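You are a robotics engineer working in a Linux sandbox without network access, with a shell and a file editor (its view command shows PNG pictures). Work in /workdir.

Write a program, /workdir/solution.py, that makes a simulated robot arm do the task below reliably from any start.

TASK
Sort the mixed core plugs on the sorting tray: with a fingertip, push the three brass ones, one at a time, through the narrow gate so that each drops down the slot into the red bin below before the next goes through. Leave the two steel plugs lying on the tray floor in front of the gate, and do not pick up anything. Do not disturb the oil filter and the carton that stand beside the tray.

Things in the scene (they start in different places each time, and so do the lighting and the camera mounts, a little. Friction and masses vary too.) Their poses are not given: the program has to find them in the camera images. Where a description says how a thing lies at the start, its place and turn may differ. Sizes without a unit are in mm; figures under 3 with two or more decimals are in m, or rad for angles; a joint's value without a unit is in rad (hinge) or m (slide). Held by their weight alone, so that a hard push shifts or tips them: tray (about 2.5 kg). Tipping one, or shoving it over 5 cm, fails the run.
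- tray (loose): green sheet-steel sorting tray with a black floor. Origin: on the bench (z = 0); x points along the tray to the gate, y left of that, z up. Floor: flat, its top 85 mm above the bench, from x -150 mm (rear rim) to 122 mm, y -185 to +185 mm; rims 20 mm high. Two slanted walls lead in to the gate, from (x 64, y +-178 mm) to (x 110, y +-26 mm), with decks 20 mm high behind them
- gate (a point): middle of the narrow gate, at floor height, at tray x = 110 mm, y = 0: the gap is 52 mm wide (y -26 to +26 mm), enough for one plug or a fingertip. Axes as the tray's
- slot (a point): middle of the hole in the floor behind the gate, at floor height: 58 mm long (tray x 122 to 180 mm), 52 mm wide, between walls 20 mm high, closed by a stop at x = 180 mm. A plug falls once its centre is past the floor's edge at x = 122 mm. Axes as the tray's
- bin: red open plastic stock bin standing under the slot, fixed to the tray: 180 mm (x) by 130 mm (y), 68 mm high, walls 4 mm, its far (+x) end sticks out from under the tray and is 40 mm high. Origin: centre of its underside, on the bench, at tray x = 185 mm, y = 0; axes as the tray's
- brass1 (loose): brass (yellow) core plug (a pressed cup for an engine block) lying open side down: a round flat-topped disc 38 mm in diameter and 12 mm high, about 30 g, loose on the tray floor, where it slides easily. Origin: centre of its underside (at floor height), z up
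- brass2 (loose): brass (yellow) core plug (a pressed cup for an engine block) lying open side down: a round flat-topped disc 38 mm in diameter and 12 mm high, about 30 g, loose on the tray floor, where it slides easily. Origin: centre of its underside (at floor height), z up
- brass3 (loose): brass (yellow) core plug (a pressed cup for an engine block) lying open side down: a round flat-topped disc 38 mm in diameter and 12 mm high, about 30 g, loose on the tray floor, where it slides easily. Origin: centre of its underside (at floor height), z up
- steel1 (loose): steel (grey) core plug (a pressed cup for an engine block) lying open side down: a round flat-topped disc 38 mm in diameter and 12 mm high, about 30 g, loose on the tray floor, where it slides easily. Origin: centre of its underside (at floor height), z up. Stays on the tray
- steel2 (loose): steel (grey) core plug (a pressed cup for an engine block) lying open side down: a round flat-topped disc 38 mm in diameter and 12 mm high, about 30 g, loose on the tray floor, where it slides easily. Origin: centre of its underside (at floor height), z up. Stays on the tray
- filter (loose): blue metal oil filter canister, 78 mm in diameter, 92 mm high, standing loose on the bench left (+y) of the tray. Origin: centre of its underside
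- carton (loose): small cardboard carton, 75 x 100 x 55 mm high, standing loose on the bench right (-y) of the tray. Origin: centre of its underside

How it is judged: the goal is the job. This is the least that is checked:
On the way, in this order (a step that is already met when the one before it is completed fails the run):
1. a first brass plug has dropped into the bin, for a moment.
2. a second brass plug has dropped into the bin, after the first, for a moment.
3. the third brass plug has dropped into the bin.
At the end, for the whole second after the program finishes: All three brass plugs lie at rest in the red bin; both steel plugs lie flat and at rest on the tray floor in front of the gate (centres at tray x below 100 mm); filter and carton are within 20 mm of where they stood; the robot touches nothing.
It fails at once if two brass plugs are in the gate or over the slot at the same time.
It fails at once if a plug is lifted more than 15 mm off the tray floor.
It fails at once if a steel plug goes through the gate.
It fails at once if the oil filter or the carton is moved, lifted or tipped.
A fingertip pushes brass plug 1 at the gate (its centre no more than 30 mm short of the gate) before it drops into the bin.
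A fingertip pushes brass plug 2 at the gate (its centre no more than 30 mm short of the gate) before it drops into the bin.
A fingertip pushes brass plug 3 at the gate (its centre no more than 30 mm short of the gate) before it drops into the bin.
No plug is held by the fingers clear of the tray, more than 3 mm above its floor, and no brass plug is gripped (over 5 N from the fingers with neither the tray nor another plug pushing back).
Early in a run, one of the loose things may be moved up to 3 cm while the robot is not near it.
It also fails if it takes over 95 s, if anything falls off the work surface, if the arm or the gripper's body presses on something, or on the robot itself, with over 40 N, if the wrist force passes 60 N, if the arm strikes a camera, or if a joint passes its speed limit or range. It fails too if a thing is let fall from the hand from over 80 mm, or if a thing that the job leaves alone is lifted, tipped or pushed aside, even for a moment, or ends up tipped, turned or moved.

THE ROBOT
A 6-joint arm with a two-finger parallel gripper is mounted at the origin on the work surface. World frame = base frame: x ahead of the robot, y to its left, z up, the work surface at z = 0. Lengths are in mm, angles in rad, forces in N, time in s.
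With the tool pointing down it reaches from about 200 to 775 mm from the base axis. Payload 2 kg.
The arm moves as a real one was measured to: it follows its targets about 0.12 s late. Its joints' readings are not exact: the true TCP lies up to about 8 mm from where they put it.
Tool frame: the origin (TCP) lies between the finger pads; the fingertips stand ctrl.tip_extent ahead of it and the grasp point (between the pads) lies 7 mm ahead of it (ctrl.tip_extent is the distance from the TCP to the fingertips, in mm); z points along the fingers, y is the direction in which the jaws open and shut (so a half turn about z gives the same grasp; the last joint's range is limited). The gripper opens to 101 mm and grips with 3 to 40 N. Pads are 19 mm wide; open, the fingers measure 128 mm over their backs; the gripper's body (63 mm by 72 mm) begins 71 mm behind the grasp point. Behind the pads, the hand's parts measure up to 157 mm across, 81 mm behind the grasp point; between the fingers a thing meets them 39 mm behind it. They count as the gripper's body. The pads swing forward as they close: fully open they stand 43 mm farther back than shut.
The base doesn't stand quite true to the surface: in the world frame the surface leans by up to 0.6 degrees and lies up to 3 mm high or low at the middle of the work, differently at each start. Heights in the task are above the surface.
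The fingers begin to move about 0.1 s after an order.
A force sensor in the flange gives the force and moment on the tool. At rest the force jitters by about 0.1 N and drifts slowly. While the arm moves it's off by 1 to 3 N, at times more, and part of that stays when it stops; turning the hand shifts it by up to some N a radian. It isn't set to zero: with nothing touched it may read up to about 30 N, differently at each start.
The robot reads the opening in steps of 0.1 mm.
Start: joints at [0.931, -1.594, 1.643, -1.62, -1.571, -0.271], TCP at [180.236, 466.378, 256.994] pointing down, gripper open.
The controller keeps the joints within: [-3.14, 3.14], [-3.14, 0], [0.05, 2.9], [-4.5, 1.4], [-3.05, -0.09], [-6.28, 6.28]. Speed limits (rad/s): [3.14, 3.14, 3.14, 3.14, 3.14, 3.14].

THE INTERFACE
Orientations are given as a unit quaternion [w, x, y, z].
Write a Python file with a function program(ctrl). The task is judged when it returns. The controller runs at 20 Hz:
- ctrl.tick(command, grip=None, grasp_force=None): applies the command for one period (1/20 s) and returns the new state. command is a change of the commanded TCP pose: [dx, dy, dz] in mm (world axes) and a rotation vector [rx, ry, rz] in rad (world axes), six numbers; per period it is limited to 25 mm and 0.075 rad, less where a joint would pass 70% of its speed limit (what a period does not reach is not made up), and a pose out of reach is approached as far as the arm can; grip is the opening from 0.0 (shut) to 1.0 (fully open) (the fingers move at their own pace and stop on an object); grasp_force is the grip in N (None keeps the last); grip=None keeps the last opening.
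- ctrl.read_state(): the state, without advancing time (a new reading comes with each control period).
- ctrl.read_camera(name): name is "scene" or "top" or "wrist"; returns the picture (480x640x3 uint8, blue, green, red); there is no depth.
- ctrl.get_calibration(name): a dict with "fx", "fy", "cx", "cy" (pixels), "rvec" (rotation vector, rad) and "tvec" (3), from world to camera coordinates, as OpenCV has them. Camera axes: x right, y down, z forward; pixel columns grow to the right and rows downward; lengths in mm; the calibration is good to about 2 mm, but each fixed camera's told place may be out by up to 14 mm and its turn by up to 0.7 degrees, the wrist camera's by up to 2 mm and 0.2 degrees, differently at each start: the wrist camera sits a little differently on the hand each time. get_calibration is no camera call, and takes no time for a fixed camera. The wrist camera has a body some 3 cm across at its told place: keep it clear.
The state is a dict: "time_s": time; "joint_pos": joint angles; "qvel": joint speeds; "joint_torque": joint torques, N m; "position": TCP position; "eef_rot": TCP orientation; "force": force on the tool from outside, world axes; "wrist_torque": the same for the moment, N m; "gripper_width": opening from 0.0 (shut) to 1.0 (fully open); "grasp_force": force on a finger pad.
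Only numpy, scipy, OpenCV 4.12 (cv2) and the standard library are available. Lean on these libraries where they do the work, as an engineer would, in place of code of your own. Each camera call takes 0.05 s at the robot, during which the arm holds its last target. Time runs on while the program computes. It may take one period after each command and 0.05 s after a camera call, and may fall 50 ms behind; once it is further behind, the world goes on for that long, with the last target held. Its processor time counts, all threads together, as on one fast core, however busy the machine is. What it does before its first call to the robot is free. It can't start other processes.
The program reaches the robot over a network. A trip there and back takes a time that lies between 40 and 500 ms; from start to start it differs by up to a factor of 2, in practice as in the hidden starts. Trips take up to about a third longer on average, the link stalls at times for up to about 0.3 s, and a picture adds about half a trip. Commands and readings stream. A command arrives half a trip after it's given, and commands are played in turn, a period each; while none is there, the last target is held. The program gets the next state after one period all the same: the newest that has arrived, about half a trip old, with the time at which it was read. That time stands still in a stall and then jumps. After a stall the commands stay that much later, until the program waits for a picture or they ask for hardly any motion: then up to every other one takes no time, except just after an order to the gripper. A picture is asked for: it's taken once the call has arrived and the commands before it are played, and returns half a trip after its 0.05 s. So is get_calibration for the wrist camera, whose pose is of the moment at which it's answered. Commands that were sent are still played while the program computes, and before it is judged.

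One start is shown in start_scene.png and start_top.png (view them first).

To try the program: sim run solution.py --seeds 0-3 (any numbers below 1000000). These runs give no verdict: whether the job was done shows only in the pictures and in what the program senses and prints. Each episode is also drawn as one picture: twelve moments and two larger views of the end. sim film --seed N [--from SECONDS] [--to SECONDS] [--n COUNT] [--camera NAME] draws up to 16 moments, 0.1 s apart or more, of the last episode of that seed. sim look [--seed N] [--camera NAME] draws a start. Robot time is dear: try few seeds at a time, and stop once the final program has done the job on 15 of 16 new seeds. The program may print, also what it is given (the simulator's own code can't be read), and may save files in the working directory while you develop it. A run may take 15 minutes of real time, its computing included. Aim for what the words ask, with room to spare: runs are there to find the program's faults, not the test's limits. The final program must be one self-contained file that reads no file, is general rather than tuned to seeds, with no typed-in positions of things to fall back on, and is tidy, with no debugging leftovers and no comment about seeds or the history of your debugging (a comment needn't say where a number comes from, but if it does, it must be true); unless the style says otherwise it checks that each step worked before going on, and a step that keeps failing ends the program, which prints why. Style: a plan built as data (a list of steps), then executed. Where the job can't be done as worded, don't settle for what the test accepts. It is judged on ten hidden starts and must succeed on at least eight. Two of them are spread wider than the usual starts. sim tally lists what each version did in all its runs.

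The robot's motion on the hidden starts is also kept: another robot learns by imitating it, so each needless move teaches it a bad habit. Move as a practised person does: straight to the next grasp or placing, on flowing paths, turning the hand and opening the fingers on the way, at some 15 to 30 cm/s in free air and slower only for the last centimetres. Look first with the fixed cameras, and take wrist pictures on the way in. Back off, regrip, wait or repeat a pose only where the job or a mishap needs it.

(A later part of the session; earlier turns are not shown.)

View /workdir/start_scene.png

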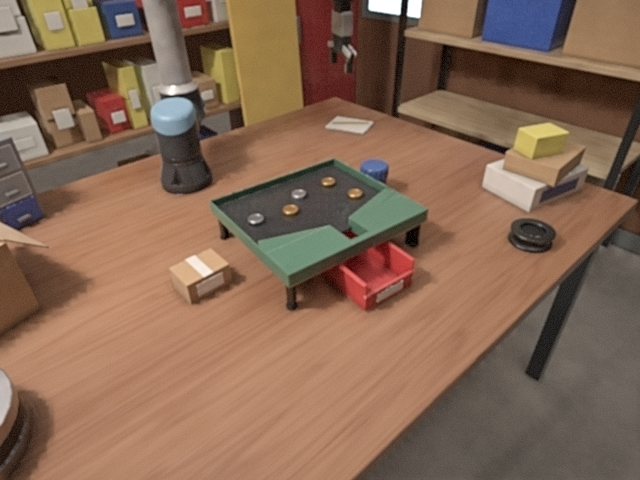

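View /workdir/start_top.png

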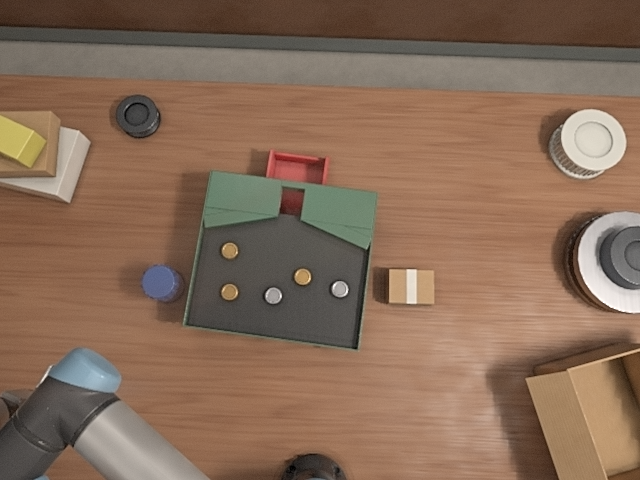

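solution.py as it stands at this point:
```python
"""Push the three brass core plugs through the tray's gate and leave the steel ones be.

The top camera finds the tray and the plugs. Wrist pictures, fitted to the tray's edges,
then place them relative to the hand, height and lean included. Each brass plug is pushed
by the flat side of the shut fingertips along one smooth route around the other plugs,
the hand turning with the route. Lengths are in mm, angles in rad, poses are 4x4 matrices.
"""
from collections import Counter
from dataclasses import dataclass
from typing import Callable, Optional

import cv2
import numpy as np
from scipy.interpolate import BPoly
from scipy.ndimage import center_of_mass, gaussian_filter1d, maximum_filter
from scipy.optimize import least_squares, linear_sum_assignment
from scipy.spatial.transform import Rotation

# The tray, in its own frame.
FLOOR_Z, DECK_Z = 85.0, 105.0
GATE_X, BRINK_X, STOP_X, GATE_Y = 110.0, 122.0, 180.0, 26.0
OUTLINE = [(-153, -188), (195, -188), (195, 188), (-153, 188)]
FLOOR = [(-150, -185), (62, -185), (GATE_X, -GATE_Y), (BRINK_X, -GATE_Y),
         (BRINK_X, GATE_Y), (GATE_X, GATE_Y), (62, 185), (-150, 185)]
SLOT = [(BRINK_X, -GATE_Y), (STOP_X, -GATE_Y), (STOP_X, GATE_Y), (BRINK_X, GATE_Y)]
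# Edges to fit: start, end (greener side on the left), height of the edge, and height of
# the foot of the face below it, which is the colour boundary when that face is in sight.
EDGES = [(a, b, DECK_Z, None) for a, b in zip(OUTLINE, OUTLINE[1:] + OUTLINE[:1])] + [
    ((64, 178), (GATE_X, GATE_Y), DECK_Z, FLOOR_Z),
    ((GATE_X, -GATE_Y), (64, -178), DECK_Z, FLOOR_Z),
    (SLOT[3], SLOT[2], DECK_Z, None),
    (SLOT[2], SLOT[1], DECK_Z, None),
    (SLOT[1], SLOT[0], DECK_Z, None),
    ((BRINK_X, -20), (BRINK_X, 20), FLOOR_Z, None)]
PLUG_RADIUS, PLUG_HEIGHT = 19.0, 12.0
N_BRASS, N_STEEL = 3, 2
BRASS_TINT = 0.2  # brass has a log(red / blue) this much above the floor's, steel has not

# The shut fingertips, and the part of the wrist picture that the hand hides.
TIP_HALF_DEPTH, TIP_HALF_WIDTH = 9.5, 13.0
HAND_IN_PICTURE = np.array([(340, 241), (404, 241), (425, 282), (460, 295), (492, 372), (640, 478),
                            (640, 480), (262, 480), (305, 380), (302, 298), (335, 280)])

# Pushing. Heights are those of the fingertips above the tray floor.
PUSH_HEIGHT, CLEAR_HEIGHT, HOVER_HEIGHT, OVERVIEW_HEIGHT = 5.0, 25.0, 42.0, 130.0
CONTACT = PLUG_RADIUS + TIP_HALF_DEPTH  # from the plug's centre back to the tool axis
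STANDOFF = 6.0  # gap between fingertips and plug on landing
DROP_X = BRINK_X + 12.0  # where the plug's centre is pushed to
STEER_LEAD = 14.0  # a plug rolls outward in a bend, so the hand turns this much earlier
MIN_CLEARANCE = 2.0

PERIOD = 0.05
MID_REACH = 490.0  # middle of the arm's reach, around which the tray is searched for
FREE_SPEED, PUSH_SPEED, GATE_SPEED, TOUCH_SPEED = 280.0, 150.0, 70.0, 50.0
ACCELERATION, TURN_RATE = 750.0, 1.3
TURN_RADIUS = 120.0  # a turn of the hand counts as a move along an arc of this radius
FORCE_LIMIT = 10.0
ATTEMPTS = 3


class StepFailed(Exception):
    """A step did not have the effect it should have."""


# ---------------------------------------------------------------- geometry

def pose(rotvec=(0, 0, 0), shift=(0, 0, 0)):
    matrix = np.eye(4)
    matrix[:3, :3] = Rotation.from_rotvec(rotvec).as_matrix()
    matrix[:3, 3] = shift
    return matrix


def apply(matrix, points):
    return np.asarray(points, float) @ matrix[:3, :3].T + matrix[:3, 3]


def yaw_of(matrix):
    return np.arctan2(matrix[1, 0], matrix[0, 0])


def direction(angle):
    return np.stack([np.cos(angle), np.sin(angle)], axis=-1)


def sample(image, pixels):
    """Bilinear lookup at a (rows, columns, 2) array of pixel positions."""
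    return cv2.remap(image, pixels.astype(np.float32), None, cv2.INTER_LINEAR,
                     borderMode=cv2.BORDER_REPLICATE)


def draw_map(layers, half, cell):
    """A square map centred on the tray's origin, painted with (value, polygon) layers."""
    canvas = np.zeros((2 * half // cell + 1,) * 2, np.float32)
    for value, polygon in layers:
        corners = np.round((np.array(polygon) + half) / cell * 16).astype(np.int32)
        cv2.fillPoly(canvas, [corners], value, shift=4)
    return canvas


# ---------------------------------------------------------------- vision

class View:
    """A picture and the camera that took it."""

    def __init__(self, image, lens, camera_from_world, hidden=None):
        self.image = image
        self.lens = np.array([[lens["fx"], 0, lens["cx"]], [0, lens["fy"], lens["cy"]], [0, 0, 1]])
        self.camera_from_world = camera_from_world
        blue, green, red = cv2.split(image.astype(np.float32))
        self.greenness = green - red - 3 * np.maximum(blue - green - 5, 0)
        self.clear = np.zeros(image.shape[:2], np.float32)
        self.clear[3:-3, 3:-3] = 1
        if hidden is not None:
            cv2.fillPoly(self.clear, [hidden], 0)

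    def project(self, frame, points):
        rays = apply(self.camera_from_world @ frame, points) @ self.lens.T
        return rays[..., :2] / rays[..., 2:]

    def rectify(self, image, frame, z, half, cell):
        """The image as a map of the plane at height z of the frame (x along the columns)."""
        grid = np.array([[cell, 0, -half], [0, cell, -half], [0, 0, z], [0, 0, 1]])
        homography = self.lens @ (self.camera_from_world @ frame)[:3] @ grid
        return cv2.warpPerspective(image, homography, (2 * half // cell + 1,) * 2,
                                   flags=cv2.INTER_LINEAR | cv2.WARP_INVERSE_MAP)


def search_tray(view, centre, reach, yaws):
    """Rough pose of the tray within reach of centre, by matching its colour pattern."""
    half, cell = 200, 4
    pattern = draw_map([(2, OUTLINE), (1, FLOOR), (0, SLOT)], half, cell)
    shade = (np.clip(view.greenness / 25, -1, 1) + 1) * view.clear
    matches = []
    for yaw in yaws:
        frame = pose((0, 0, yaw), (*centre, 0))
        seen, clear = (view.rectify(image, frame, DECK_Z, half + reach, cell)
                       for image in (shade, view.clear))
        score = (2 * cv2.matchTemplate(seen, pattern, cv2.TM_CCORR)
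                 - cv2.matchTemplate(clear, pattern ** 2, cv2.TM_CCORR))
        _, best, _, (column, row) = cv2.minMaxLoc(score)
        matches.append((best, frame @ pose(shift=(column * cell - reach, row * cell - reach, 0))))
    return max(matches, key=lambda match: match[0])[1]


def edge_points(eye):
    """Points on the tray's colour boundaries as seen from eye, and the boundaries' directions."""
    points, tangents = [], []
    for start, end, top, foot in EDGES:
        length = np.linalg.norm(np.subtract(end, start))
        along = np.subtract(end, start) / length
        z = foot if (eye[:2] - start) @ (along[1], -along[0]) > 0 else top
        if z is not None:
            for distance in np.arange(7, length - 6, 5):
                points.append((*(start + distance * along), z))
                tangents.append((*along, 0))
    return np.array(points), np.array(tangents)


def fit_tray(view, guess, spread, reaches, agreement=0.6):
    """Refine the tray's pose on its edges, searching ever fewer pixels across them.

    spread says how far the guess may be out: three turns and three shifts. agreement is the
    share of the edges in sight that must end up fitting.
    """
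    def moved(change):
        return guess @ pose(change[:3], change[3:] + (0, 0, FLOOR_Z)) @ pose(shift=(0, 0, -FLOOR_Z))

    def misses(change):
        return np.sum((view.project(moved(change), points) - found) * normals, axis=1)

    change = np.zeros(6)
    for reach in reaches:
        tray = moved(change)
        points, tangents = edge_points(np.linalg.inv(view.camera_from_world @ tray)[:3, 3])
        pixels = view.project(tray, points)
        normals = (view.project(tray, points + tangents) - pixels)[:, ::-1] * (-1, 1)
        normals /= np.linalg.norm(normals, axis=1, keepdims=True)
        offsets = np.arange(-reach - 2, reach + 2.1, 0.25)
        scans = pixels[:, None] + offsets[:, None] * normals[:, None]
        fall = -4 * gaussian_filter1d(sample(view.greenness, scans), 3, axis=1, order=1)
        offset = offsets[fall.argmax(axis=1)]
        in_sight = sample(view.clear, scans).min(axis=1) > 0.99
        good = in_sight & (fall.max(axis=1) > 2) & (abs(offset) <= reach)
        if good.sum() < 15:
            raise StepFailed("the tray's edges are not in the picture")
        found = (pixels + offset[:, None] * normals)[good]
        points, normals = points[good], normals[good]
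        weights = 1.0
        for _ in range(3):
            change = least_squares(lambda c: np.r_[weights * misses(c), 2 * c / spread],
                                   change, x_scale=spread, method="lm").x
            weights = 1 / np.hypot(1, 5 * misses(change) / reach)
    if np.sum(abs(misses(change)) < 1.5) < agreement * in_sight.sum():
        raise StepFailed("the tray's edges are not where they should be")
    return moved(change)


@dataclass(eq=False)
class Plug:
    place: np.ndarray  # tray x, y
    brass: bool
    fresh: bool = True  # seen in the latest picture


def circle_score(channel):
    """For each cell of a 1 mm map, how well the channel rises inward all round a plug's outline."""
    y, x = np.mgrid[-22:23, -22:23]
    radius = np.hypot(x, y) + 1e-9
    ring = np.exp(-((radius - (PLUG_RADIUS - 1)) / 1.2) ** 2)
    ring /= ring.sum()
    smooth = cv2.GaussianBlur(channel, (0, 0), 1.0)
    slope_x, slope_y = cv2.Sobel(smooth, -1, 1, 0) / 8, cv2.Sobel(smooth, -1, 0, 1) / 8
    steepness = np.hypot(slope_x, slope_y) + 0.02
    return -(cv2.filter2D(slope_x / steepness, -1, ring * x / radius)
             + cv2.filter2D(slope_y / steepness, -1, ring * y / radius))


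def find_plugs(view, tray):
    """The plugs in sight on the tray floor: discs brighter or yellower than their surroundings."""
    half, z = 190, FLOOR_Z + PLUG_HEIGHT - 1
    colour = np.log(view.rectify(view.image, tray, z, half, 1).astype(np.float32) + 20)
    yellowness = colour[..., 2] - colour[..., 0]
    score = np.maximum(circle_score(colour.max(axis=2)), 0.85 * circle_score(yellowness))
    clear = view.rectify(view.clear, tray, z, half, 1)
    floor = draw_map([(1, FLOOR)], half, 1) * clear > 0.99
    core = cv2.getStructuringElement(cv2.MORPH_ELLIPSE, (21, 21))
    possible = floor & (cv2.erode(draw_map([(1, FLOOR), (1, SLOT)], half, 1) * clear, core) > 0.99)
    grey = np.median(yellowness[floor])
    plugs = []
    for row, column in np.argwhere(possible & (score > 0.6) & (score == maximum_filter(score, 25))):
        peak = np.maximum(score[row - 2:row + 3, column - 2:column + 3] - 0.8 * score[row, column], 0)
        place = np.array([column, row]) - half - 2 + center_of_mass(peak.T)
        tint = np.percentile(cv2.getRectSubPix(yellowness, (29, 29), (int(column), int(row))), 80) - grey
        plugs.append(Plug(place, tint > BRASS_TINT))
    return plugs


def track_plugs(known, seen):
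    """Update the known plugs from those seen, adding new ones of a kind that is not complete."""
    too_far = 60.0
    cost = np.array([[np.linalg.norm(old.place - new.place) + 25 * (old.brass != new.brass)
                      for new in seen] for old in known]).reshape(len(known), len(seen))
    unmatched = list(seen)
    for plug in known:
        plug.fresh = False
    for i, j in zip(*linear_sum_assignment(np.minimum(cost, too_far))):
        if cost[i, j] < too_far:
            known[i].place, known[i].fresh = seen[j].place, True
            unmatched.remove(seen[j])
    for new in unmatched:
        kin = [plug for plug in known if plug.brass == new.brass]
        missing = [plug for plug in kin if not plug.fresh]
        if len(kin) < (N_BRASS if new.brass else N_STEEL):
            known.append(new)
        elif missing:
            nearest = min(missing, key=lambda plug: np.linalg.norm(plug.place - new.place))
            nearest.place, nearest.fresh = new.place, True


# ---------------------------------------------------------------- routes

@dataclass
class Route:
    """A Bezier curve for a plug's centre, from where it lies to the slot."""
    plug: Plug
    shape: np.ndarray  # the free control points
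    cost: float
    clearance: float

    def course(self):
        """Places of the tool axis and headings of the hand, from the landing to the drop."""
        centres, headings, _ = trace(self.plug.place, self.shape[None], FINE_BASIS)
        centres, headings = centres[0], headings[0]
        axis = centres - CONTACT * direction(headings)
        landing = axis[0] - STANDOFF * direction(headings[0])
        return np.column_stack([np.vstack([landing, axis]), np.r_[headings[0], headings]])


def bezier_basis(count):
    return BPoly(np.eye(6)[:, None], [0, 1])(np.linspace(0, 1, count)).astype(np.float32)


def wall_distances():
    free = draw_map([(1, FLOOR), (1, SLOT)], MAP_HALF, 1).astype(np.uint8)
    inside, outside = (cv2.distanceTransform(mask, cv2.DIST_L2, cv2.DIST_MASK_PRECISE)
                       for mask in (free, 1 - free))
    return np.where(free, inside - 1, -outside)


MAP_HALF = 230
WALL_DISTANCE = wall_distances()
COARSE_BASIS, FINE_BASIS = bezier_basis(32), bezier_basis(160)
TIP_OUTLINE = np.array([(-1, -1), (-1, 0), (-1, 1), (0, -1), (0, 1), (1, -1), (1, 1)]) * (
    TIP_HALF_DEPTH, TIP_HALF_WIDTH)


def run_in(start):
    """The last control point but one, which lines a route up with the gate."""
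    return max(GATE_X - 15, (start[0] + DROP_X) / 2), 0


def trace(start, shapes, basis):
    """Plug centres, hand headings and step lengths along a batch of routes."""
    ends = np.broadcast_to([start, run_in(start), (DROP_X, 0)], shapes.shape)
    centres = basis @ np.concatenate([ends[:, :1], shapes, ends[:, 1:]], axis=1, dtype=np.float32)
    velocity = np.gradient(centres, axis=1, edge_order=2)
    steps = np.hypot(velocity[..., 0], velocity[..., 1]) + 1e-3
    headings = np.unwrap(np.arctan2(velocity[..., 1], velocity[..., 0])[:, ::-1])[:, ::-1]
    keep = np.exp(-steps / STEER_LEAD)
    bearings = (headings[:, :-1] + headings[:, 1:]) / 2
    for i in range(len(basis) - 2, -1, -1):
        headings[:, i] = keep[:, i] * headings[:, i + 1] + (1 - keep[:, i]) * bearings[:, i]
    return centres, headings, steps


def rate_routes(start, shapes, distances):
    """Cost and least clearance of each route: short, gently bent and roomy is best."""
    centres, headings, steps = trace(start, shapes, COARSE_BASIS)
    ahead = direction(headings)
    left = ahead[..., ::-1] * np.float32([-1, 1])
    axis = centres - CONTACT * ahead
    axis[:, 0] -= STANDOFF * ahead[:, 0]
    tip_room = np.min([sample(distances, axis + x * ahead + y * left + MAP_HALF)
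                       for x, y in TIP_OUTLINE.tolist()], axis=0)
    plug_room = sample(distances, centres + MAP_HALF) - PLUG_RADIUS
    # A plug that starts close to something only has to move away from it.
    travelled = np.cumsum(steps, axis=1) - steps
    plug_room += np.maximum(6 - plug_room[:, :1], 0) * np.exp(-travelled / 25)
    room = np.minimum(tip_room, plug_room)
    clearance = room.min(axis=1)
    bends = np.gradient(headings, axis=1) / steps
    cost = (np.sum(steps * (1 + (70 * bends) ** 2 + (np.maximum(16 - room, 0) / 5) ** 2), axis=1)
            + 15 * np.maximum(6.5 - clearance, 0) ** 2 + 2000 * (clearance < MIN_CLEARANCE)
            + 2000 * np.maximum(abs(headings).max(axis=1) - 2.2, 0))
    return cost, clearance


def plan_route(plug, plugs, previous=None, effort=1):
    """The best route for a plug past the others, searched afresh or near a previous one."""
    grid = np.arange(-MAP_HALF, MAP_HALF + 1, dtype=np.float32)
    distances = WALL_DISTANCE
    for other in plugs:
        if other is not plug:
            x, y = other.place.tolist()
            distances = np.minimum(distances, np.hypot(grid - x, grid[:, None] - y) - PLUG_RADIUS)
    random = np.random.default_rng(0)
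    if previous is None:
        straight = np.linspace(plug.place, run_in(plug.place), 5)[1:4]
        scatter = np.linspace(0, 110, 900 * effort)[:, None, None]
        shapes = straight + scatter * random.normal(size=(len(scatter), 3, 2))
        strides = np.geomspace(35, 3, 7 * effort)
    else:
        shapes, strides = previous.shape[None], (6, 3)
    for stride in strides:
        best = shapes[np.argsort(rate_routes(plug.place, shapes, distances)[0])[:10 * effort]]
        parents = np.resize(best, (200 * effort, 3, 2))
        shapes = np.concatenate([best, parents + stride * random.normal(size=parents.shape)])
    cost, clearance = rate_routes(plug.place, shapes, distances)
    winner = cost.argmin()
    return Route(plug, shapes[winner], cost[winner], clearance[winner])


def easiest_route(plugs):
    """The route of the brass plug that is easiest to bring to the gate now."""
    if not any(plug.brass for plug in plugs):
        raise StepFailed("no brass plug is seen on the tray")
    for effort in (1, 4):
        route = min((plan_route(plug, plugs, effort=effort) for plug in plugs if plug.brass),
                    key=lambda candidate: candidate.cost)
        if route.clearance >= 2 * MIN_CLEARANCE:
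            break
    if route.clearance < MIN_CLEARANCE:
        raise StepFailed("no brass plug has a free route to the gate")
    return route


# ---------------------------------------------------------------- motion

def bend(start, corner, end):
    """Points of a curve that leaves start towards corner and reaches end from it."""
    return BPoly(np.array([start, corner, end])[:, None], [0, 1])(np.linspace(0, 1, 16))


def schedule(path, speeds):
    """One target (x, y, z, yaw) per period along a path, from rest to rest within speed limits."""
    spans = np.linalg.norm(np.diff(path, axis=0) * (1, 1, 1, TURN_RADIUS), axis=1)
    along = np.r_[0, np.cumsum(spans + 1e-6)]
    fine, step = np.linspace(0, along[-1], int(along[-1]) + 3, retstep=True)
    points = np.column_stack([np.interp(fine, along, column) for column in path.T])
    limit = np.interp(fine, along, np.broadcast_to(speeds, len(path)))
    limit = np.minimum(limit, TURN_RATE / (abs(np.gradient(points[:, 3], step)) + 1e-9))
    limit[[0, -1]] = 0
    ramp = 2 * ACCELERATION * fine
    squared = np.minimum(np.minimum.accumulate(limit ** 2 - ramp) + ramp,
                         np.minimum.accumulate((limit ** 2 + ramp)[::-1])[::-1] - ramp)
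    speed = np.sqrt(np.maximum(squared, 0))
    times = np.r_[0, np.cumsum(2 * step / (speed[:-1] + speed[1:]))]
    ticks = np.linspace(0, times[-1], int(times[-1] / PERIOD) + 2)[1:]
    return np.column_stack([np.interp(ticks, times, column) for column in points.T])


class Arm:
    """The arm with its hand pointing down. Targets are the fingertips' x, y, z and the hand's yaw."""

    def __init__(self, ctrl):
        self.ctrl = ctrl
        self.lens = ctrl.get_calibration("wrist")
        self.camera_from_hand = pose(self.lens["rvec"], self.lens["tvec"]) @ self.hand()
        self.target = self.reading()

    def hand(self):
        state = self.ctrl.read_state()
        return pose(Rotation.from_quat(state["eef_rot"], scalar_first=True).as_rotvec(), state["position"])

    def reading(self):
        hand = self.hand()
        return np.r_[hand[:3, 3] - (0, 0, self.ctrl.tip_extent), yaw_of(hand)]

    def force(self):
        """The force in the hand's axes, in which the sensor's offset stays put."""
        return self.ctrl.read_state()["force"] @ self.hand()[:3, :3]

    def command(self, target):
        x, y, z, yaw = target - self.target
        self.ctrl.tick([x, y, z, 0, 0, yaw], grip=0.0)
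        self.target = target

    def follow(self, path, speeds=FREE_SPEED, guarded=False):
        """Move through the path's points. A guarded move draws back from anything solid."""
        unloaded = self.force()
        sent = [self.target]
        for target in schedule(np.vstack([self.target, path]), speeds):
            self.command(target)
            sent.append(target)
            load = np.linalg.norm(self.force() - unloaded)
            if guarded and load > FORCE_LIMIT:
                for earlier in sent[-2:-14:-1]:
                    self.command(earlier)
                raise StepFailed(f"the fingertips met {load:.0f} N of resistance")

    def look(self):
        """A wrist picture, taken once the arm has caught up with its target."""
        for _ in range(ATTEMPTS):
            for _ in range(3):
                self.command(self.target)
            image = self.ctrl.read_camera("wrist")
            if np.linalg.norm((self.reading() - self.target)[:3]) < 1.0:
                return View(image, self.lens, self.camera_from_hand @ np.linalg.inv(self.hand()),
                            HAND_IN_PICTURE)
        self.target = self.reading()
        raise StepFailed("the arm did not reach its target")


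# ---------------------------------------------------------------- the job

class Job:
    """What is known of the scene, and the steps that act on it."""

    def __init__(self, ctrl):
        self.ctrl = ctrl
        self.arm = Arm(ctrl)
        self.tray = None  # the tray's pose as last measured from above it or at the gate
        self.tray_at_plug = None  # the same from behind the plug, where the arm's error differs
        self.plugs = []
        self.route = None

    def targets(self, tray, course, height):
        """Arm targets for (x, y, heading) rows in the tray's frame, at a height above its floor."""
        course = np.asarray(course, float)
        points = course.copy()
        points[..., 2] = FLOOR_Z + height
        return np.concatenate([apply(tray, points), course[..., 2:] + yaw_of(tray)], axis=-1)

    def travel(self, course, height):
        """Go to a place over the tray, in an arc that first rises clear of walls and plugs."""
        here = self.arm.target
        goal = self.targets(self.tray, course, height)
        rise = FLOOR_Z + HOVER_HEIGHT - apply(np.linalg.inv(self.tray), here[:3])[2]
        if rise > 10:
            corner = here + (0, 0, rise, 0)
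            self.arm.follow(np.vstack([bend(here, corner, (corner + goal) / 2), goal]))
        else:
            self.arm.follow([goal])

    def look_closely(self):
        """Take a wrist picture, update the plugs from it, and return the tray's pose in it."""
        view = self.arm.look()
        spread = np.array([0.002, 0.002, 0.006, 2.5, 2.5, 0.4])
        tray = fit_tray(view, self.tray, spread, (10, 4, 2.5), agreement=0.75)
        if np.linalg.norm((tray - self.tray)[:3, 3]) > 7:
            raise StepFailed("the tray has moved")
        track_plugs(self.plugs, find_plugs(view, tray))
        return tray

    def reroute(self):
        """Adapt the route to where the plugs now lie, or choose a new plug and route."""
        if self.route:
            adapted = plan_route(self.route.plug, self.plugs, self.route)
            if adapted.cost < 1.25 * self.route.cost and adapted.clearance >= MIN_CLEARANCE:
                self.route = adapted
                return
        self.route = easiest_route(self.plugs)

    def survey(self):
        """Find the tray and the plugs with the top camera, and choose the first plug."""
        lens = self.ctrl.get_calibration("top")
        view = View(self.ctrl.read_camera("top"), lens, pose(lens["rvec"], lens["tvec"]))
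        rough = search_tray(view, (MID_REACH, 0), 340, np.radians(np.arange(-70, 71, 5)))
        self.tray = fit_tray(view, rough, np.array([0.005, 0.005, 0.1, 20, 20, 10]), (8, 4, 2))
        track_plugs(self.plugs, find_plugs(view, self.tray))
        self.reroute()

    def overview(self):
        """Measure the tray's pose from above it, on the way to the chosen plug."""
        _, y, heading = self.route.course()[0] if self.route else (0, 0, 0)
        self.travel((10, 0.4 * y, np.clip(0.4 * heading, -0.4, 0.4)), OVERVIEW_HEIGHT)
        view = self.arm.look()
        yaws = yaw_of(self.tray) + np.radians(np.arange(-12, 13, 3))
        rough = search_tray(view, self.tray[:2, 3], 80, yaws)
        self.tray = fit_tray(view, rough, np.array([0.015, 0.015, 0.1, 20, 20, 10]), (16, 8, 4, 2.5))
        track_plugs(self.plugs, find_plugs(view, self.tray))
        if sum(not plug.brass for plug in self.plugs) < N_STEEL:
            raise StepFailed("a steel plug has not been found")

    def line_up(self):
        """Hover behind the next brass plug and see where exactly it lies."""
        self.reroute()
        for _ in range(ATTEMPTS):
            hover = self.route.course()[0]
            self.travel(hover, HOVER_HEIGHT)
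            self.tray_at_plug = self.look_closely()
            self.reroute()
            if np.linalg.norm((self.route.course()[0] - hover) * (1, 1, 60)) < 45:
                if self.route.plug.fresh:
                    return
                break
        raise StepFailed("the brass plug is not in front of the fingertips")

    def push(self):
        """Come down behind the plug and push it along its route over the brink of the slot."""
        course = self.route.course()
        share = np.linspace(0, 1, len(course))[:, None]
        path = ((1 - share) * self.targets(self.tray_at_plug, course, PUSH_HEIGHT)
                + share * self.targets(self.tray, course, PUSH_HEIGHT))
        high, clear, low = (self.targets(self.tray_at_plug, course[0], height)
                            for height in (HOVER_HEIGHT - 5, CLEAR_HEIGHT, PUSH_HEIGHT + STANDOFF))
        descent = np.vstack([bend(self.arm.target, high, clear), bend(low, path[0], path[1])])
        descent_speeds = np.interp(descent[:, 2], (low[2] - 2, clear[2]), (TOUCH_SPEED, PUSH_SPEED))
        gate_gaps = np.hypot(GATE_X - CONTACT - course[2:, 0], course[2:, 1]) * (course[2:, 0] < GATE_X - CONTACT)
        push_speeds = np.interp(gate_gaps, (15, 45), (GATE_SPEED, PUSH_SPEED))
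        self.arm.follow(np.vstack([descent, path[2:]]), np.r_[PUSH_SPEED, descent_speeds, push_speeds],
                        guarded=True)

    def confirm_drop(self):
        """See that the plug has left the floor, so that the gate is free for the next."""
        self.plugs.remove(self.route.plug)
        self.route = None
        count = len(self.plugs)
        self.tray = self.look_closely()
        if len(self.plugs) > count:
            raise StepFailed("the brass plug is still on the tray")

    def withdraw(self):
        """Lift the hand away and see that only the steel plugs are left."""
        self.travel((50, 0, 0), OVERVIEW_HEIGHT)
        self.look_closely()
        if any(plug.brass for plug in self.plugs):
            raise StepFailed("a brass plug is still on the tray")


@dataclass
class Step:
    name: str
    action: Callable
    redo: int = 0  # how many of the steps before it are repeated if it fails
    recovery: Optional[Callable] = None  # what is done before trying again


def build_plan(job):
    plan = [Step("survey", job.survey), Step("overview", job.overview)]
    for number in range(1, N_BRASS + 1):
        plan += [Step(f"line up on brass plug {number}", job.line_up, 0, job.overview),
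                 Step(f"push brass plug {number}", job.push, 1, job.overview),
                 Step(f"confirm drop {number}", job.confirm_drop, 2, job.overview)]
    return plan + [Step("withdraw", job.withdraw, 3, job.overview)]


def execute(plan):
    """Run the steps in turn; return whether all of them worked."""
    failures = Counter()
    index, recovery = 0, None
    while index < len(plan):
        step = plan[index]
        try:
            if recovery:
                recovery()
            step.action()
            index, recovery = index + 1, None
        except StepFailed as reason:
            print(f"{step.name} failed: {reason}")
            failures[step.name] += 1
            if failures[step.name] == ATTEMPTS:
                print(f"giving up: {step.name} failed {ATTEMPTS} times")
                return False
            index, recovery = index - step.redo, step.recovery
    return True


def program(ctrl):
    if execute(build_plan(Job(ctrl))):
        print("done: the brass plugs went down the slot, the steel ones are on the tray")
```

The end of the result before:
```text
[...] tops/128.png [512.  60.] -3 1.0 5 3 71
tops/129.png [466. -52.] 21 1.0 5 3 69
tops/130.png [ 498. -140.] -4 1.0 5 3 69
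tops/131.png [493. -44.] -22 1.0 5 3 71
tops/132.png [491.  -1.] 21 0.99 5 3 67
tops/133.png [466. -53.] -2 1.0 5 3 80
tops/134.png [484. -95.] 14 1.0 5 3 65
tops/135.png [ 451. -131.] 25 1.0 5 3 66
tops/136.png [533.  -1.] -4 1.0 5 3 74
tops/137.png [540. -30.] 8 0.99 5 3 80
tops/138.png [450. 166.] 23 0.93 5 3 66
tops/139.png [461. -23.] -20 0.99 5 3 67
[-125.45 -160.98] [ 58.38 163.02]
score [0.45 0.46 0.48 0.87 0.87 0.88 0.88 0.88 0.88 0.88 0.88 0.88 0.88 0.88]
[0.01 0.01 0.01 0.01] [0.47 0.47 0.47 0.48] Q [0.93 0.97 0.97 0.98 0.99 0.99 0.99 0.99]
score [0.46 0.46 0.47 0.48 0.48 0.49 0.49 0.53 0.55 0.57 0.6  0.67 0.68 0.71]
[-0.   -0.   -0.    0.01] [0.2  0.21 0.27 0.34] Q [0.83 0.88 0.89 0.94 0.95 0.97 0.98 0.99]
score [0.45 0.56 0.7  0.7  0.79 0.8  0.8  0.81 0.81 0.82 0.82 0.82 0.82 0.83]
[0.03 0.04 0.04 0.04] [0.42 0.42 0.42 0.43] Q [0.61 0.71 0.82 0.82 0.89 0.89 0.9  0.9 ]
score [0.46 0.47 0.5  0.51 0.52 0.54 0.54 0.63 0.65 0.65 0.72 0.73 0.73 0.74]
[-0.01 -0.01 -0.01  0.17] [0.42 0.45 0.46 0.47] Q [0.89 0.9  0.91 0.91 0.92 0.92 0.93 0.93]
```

```bash
cd /workdir; cat > t2.py <<'E'
import solution as S,numpy as np,cv2,pickle,glob,sys
src=open('solution.py').read().replace("plugs.append(Plug(place, tint > BRASS_TINT))","plugs.append(Plug(place, tint > BRASS_TINT));REC.append((score[row,column],tint,place))").replace("(score > 0.6)","(score > 0.5)").replace("    if np.sum(abs(misses","    Q.append((np.sum(abs(misses(change)) < 1.5)/in_sight.sum(),pixels[in_sight],found[abs(misses(change))<1.5]))\n    if np.sum(abs(misses")
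S.REC=[];S.Q=[];exec(src,S.__dict__);o=[]
for f in glob.glob(sys.argv[1]):
    L=pickle.load(open(f,'rb'));x,y=f[:-4].split('_')[-2:]
    for i,(im,K,E,t) in enumerate(L):
        v=S.View(im,dict(fx=K[0,0],fy=K[1,1],cx=K[0,2],cy=K[1,2]),E,S.HAND_IN_PICTURE)
        if i==0:T=T2=S.fit_tray(v,S.search_tray(v,(int(x),int(y)),80,np.radians(np.arange(-30,31,3))),np.array([0.015, 0.015, 0.1, 20, 20, 10]), (16, 8, 4, 2.5))
        else:T2=S.fit_tray(v,T,np.array([0.002, 0.002, 0.006, 2.5, 2.5, 0.4]),(10,4,2.5),0)
        S.REC.clear();S.find_plugs(v,T2);q,a,b=S.Q[-1]
        if q<.85 or any(r[0]<.66 or .08<r[1]<.3 for r in S.REC):
            im=im.copy()
            for p in a:cv2.circle(im,tuple(p.astype(int)),2,(0,0,255),-1)
            for p in b:cv2.circle(im,tuple(p.astype(int)),2,(255,0,0),-1)
            for s,tt,p in S.REC:cv2.putText(im,'%.2f %.2f'%(s,tt),tuple(v.project(T2,[*p,96]).astype(int)),0,.6,(255,0,255),2)
            cv2.putText(im,'%d %.2f'%(i,q),(10,470),0,.8,(255,255,0),2);o.append(im)
print(len(o));o=o[:16];o+=[o[0]*0]*(-len(o)%4)
cv2.imwrite('m.png',np.vstack([np.hstack(o[i:i+4]) for i in range(0,len(o),4)]))
E
python3 t2.py 'data/r_*'
```

View /workdir/m.png

```text
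20
```

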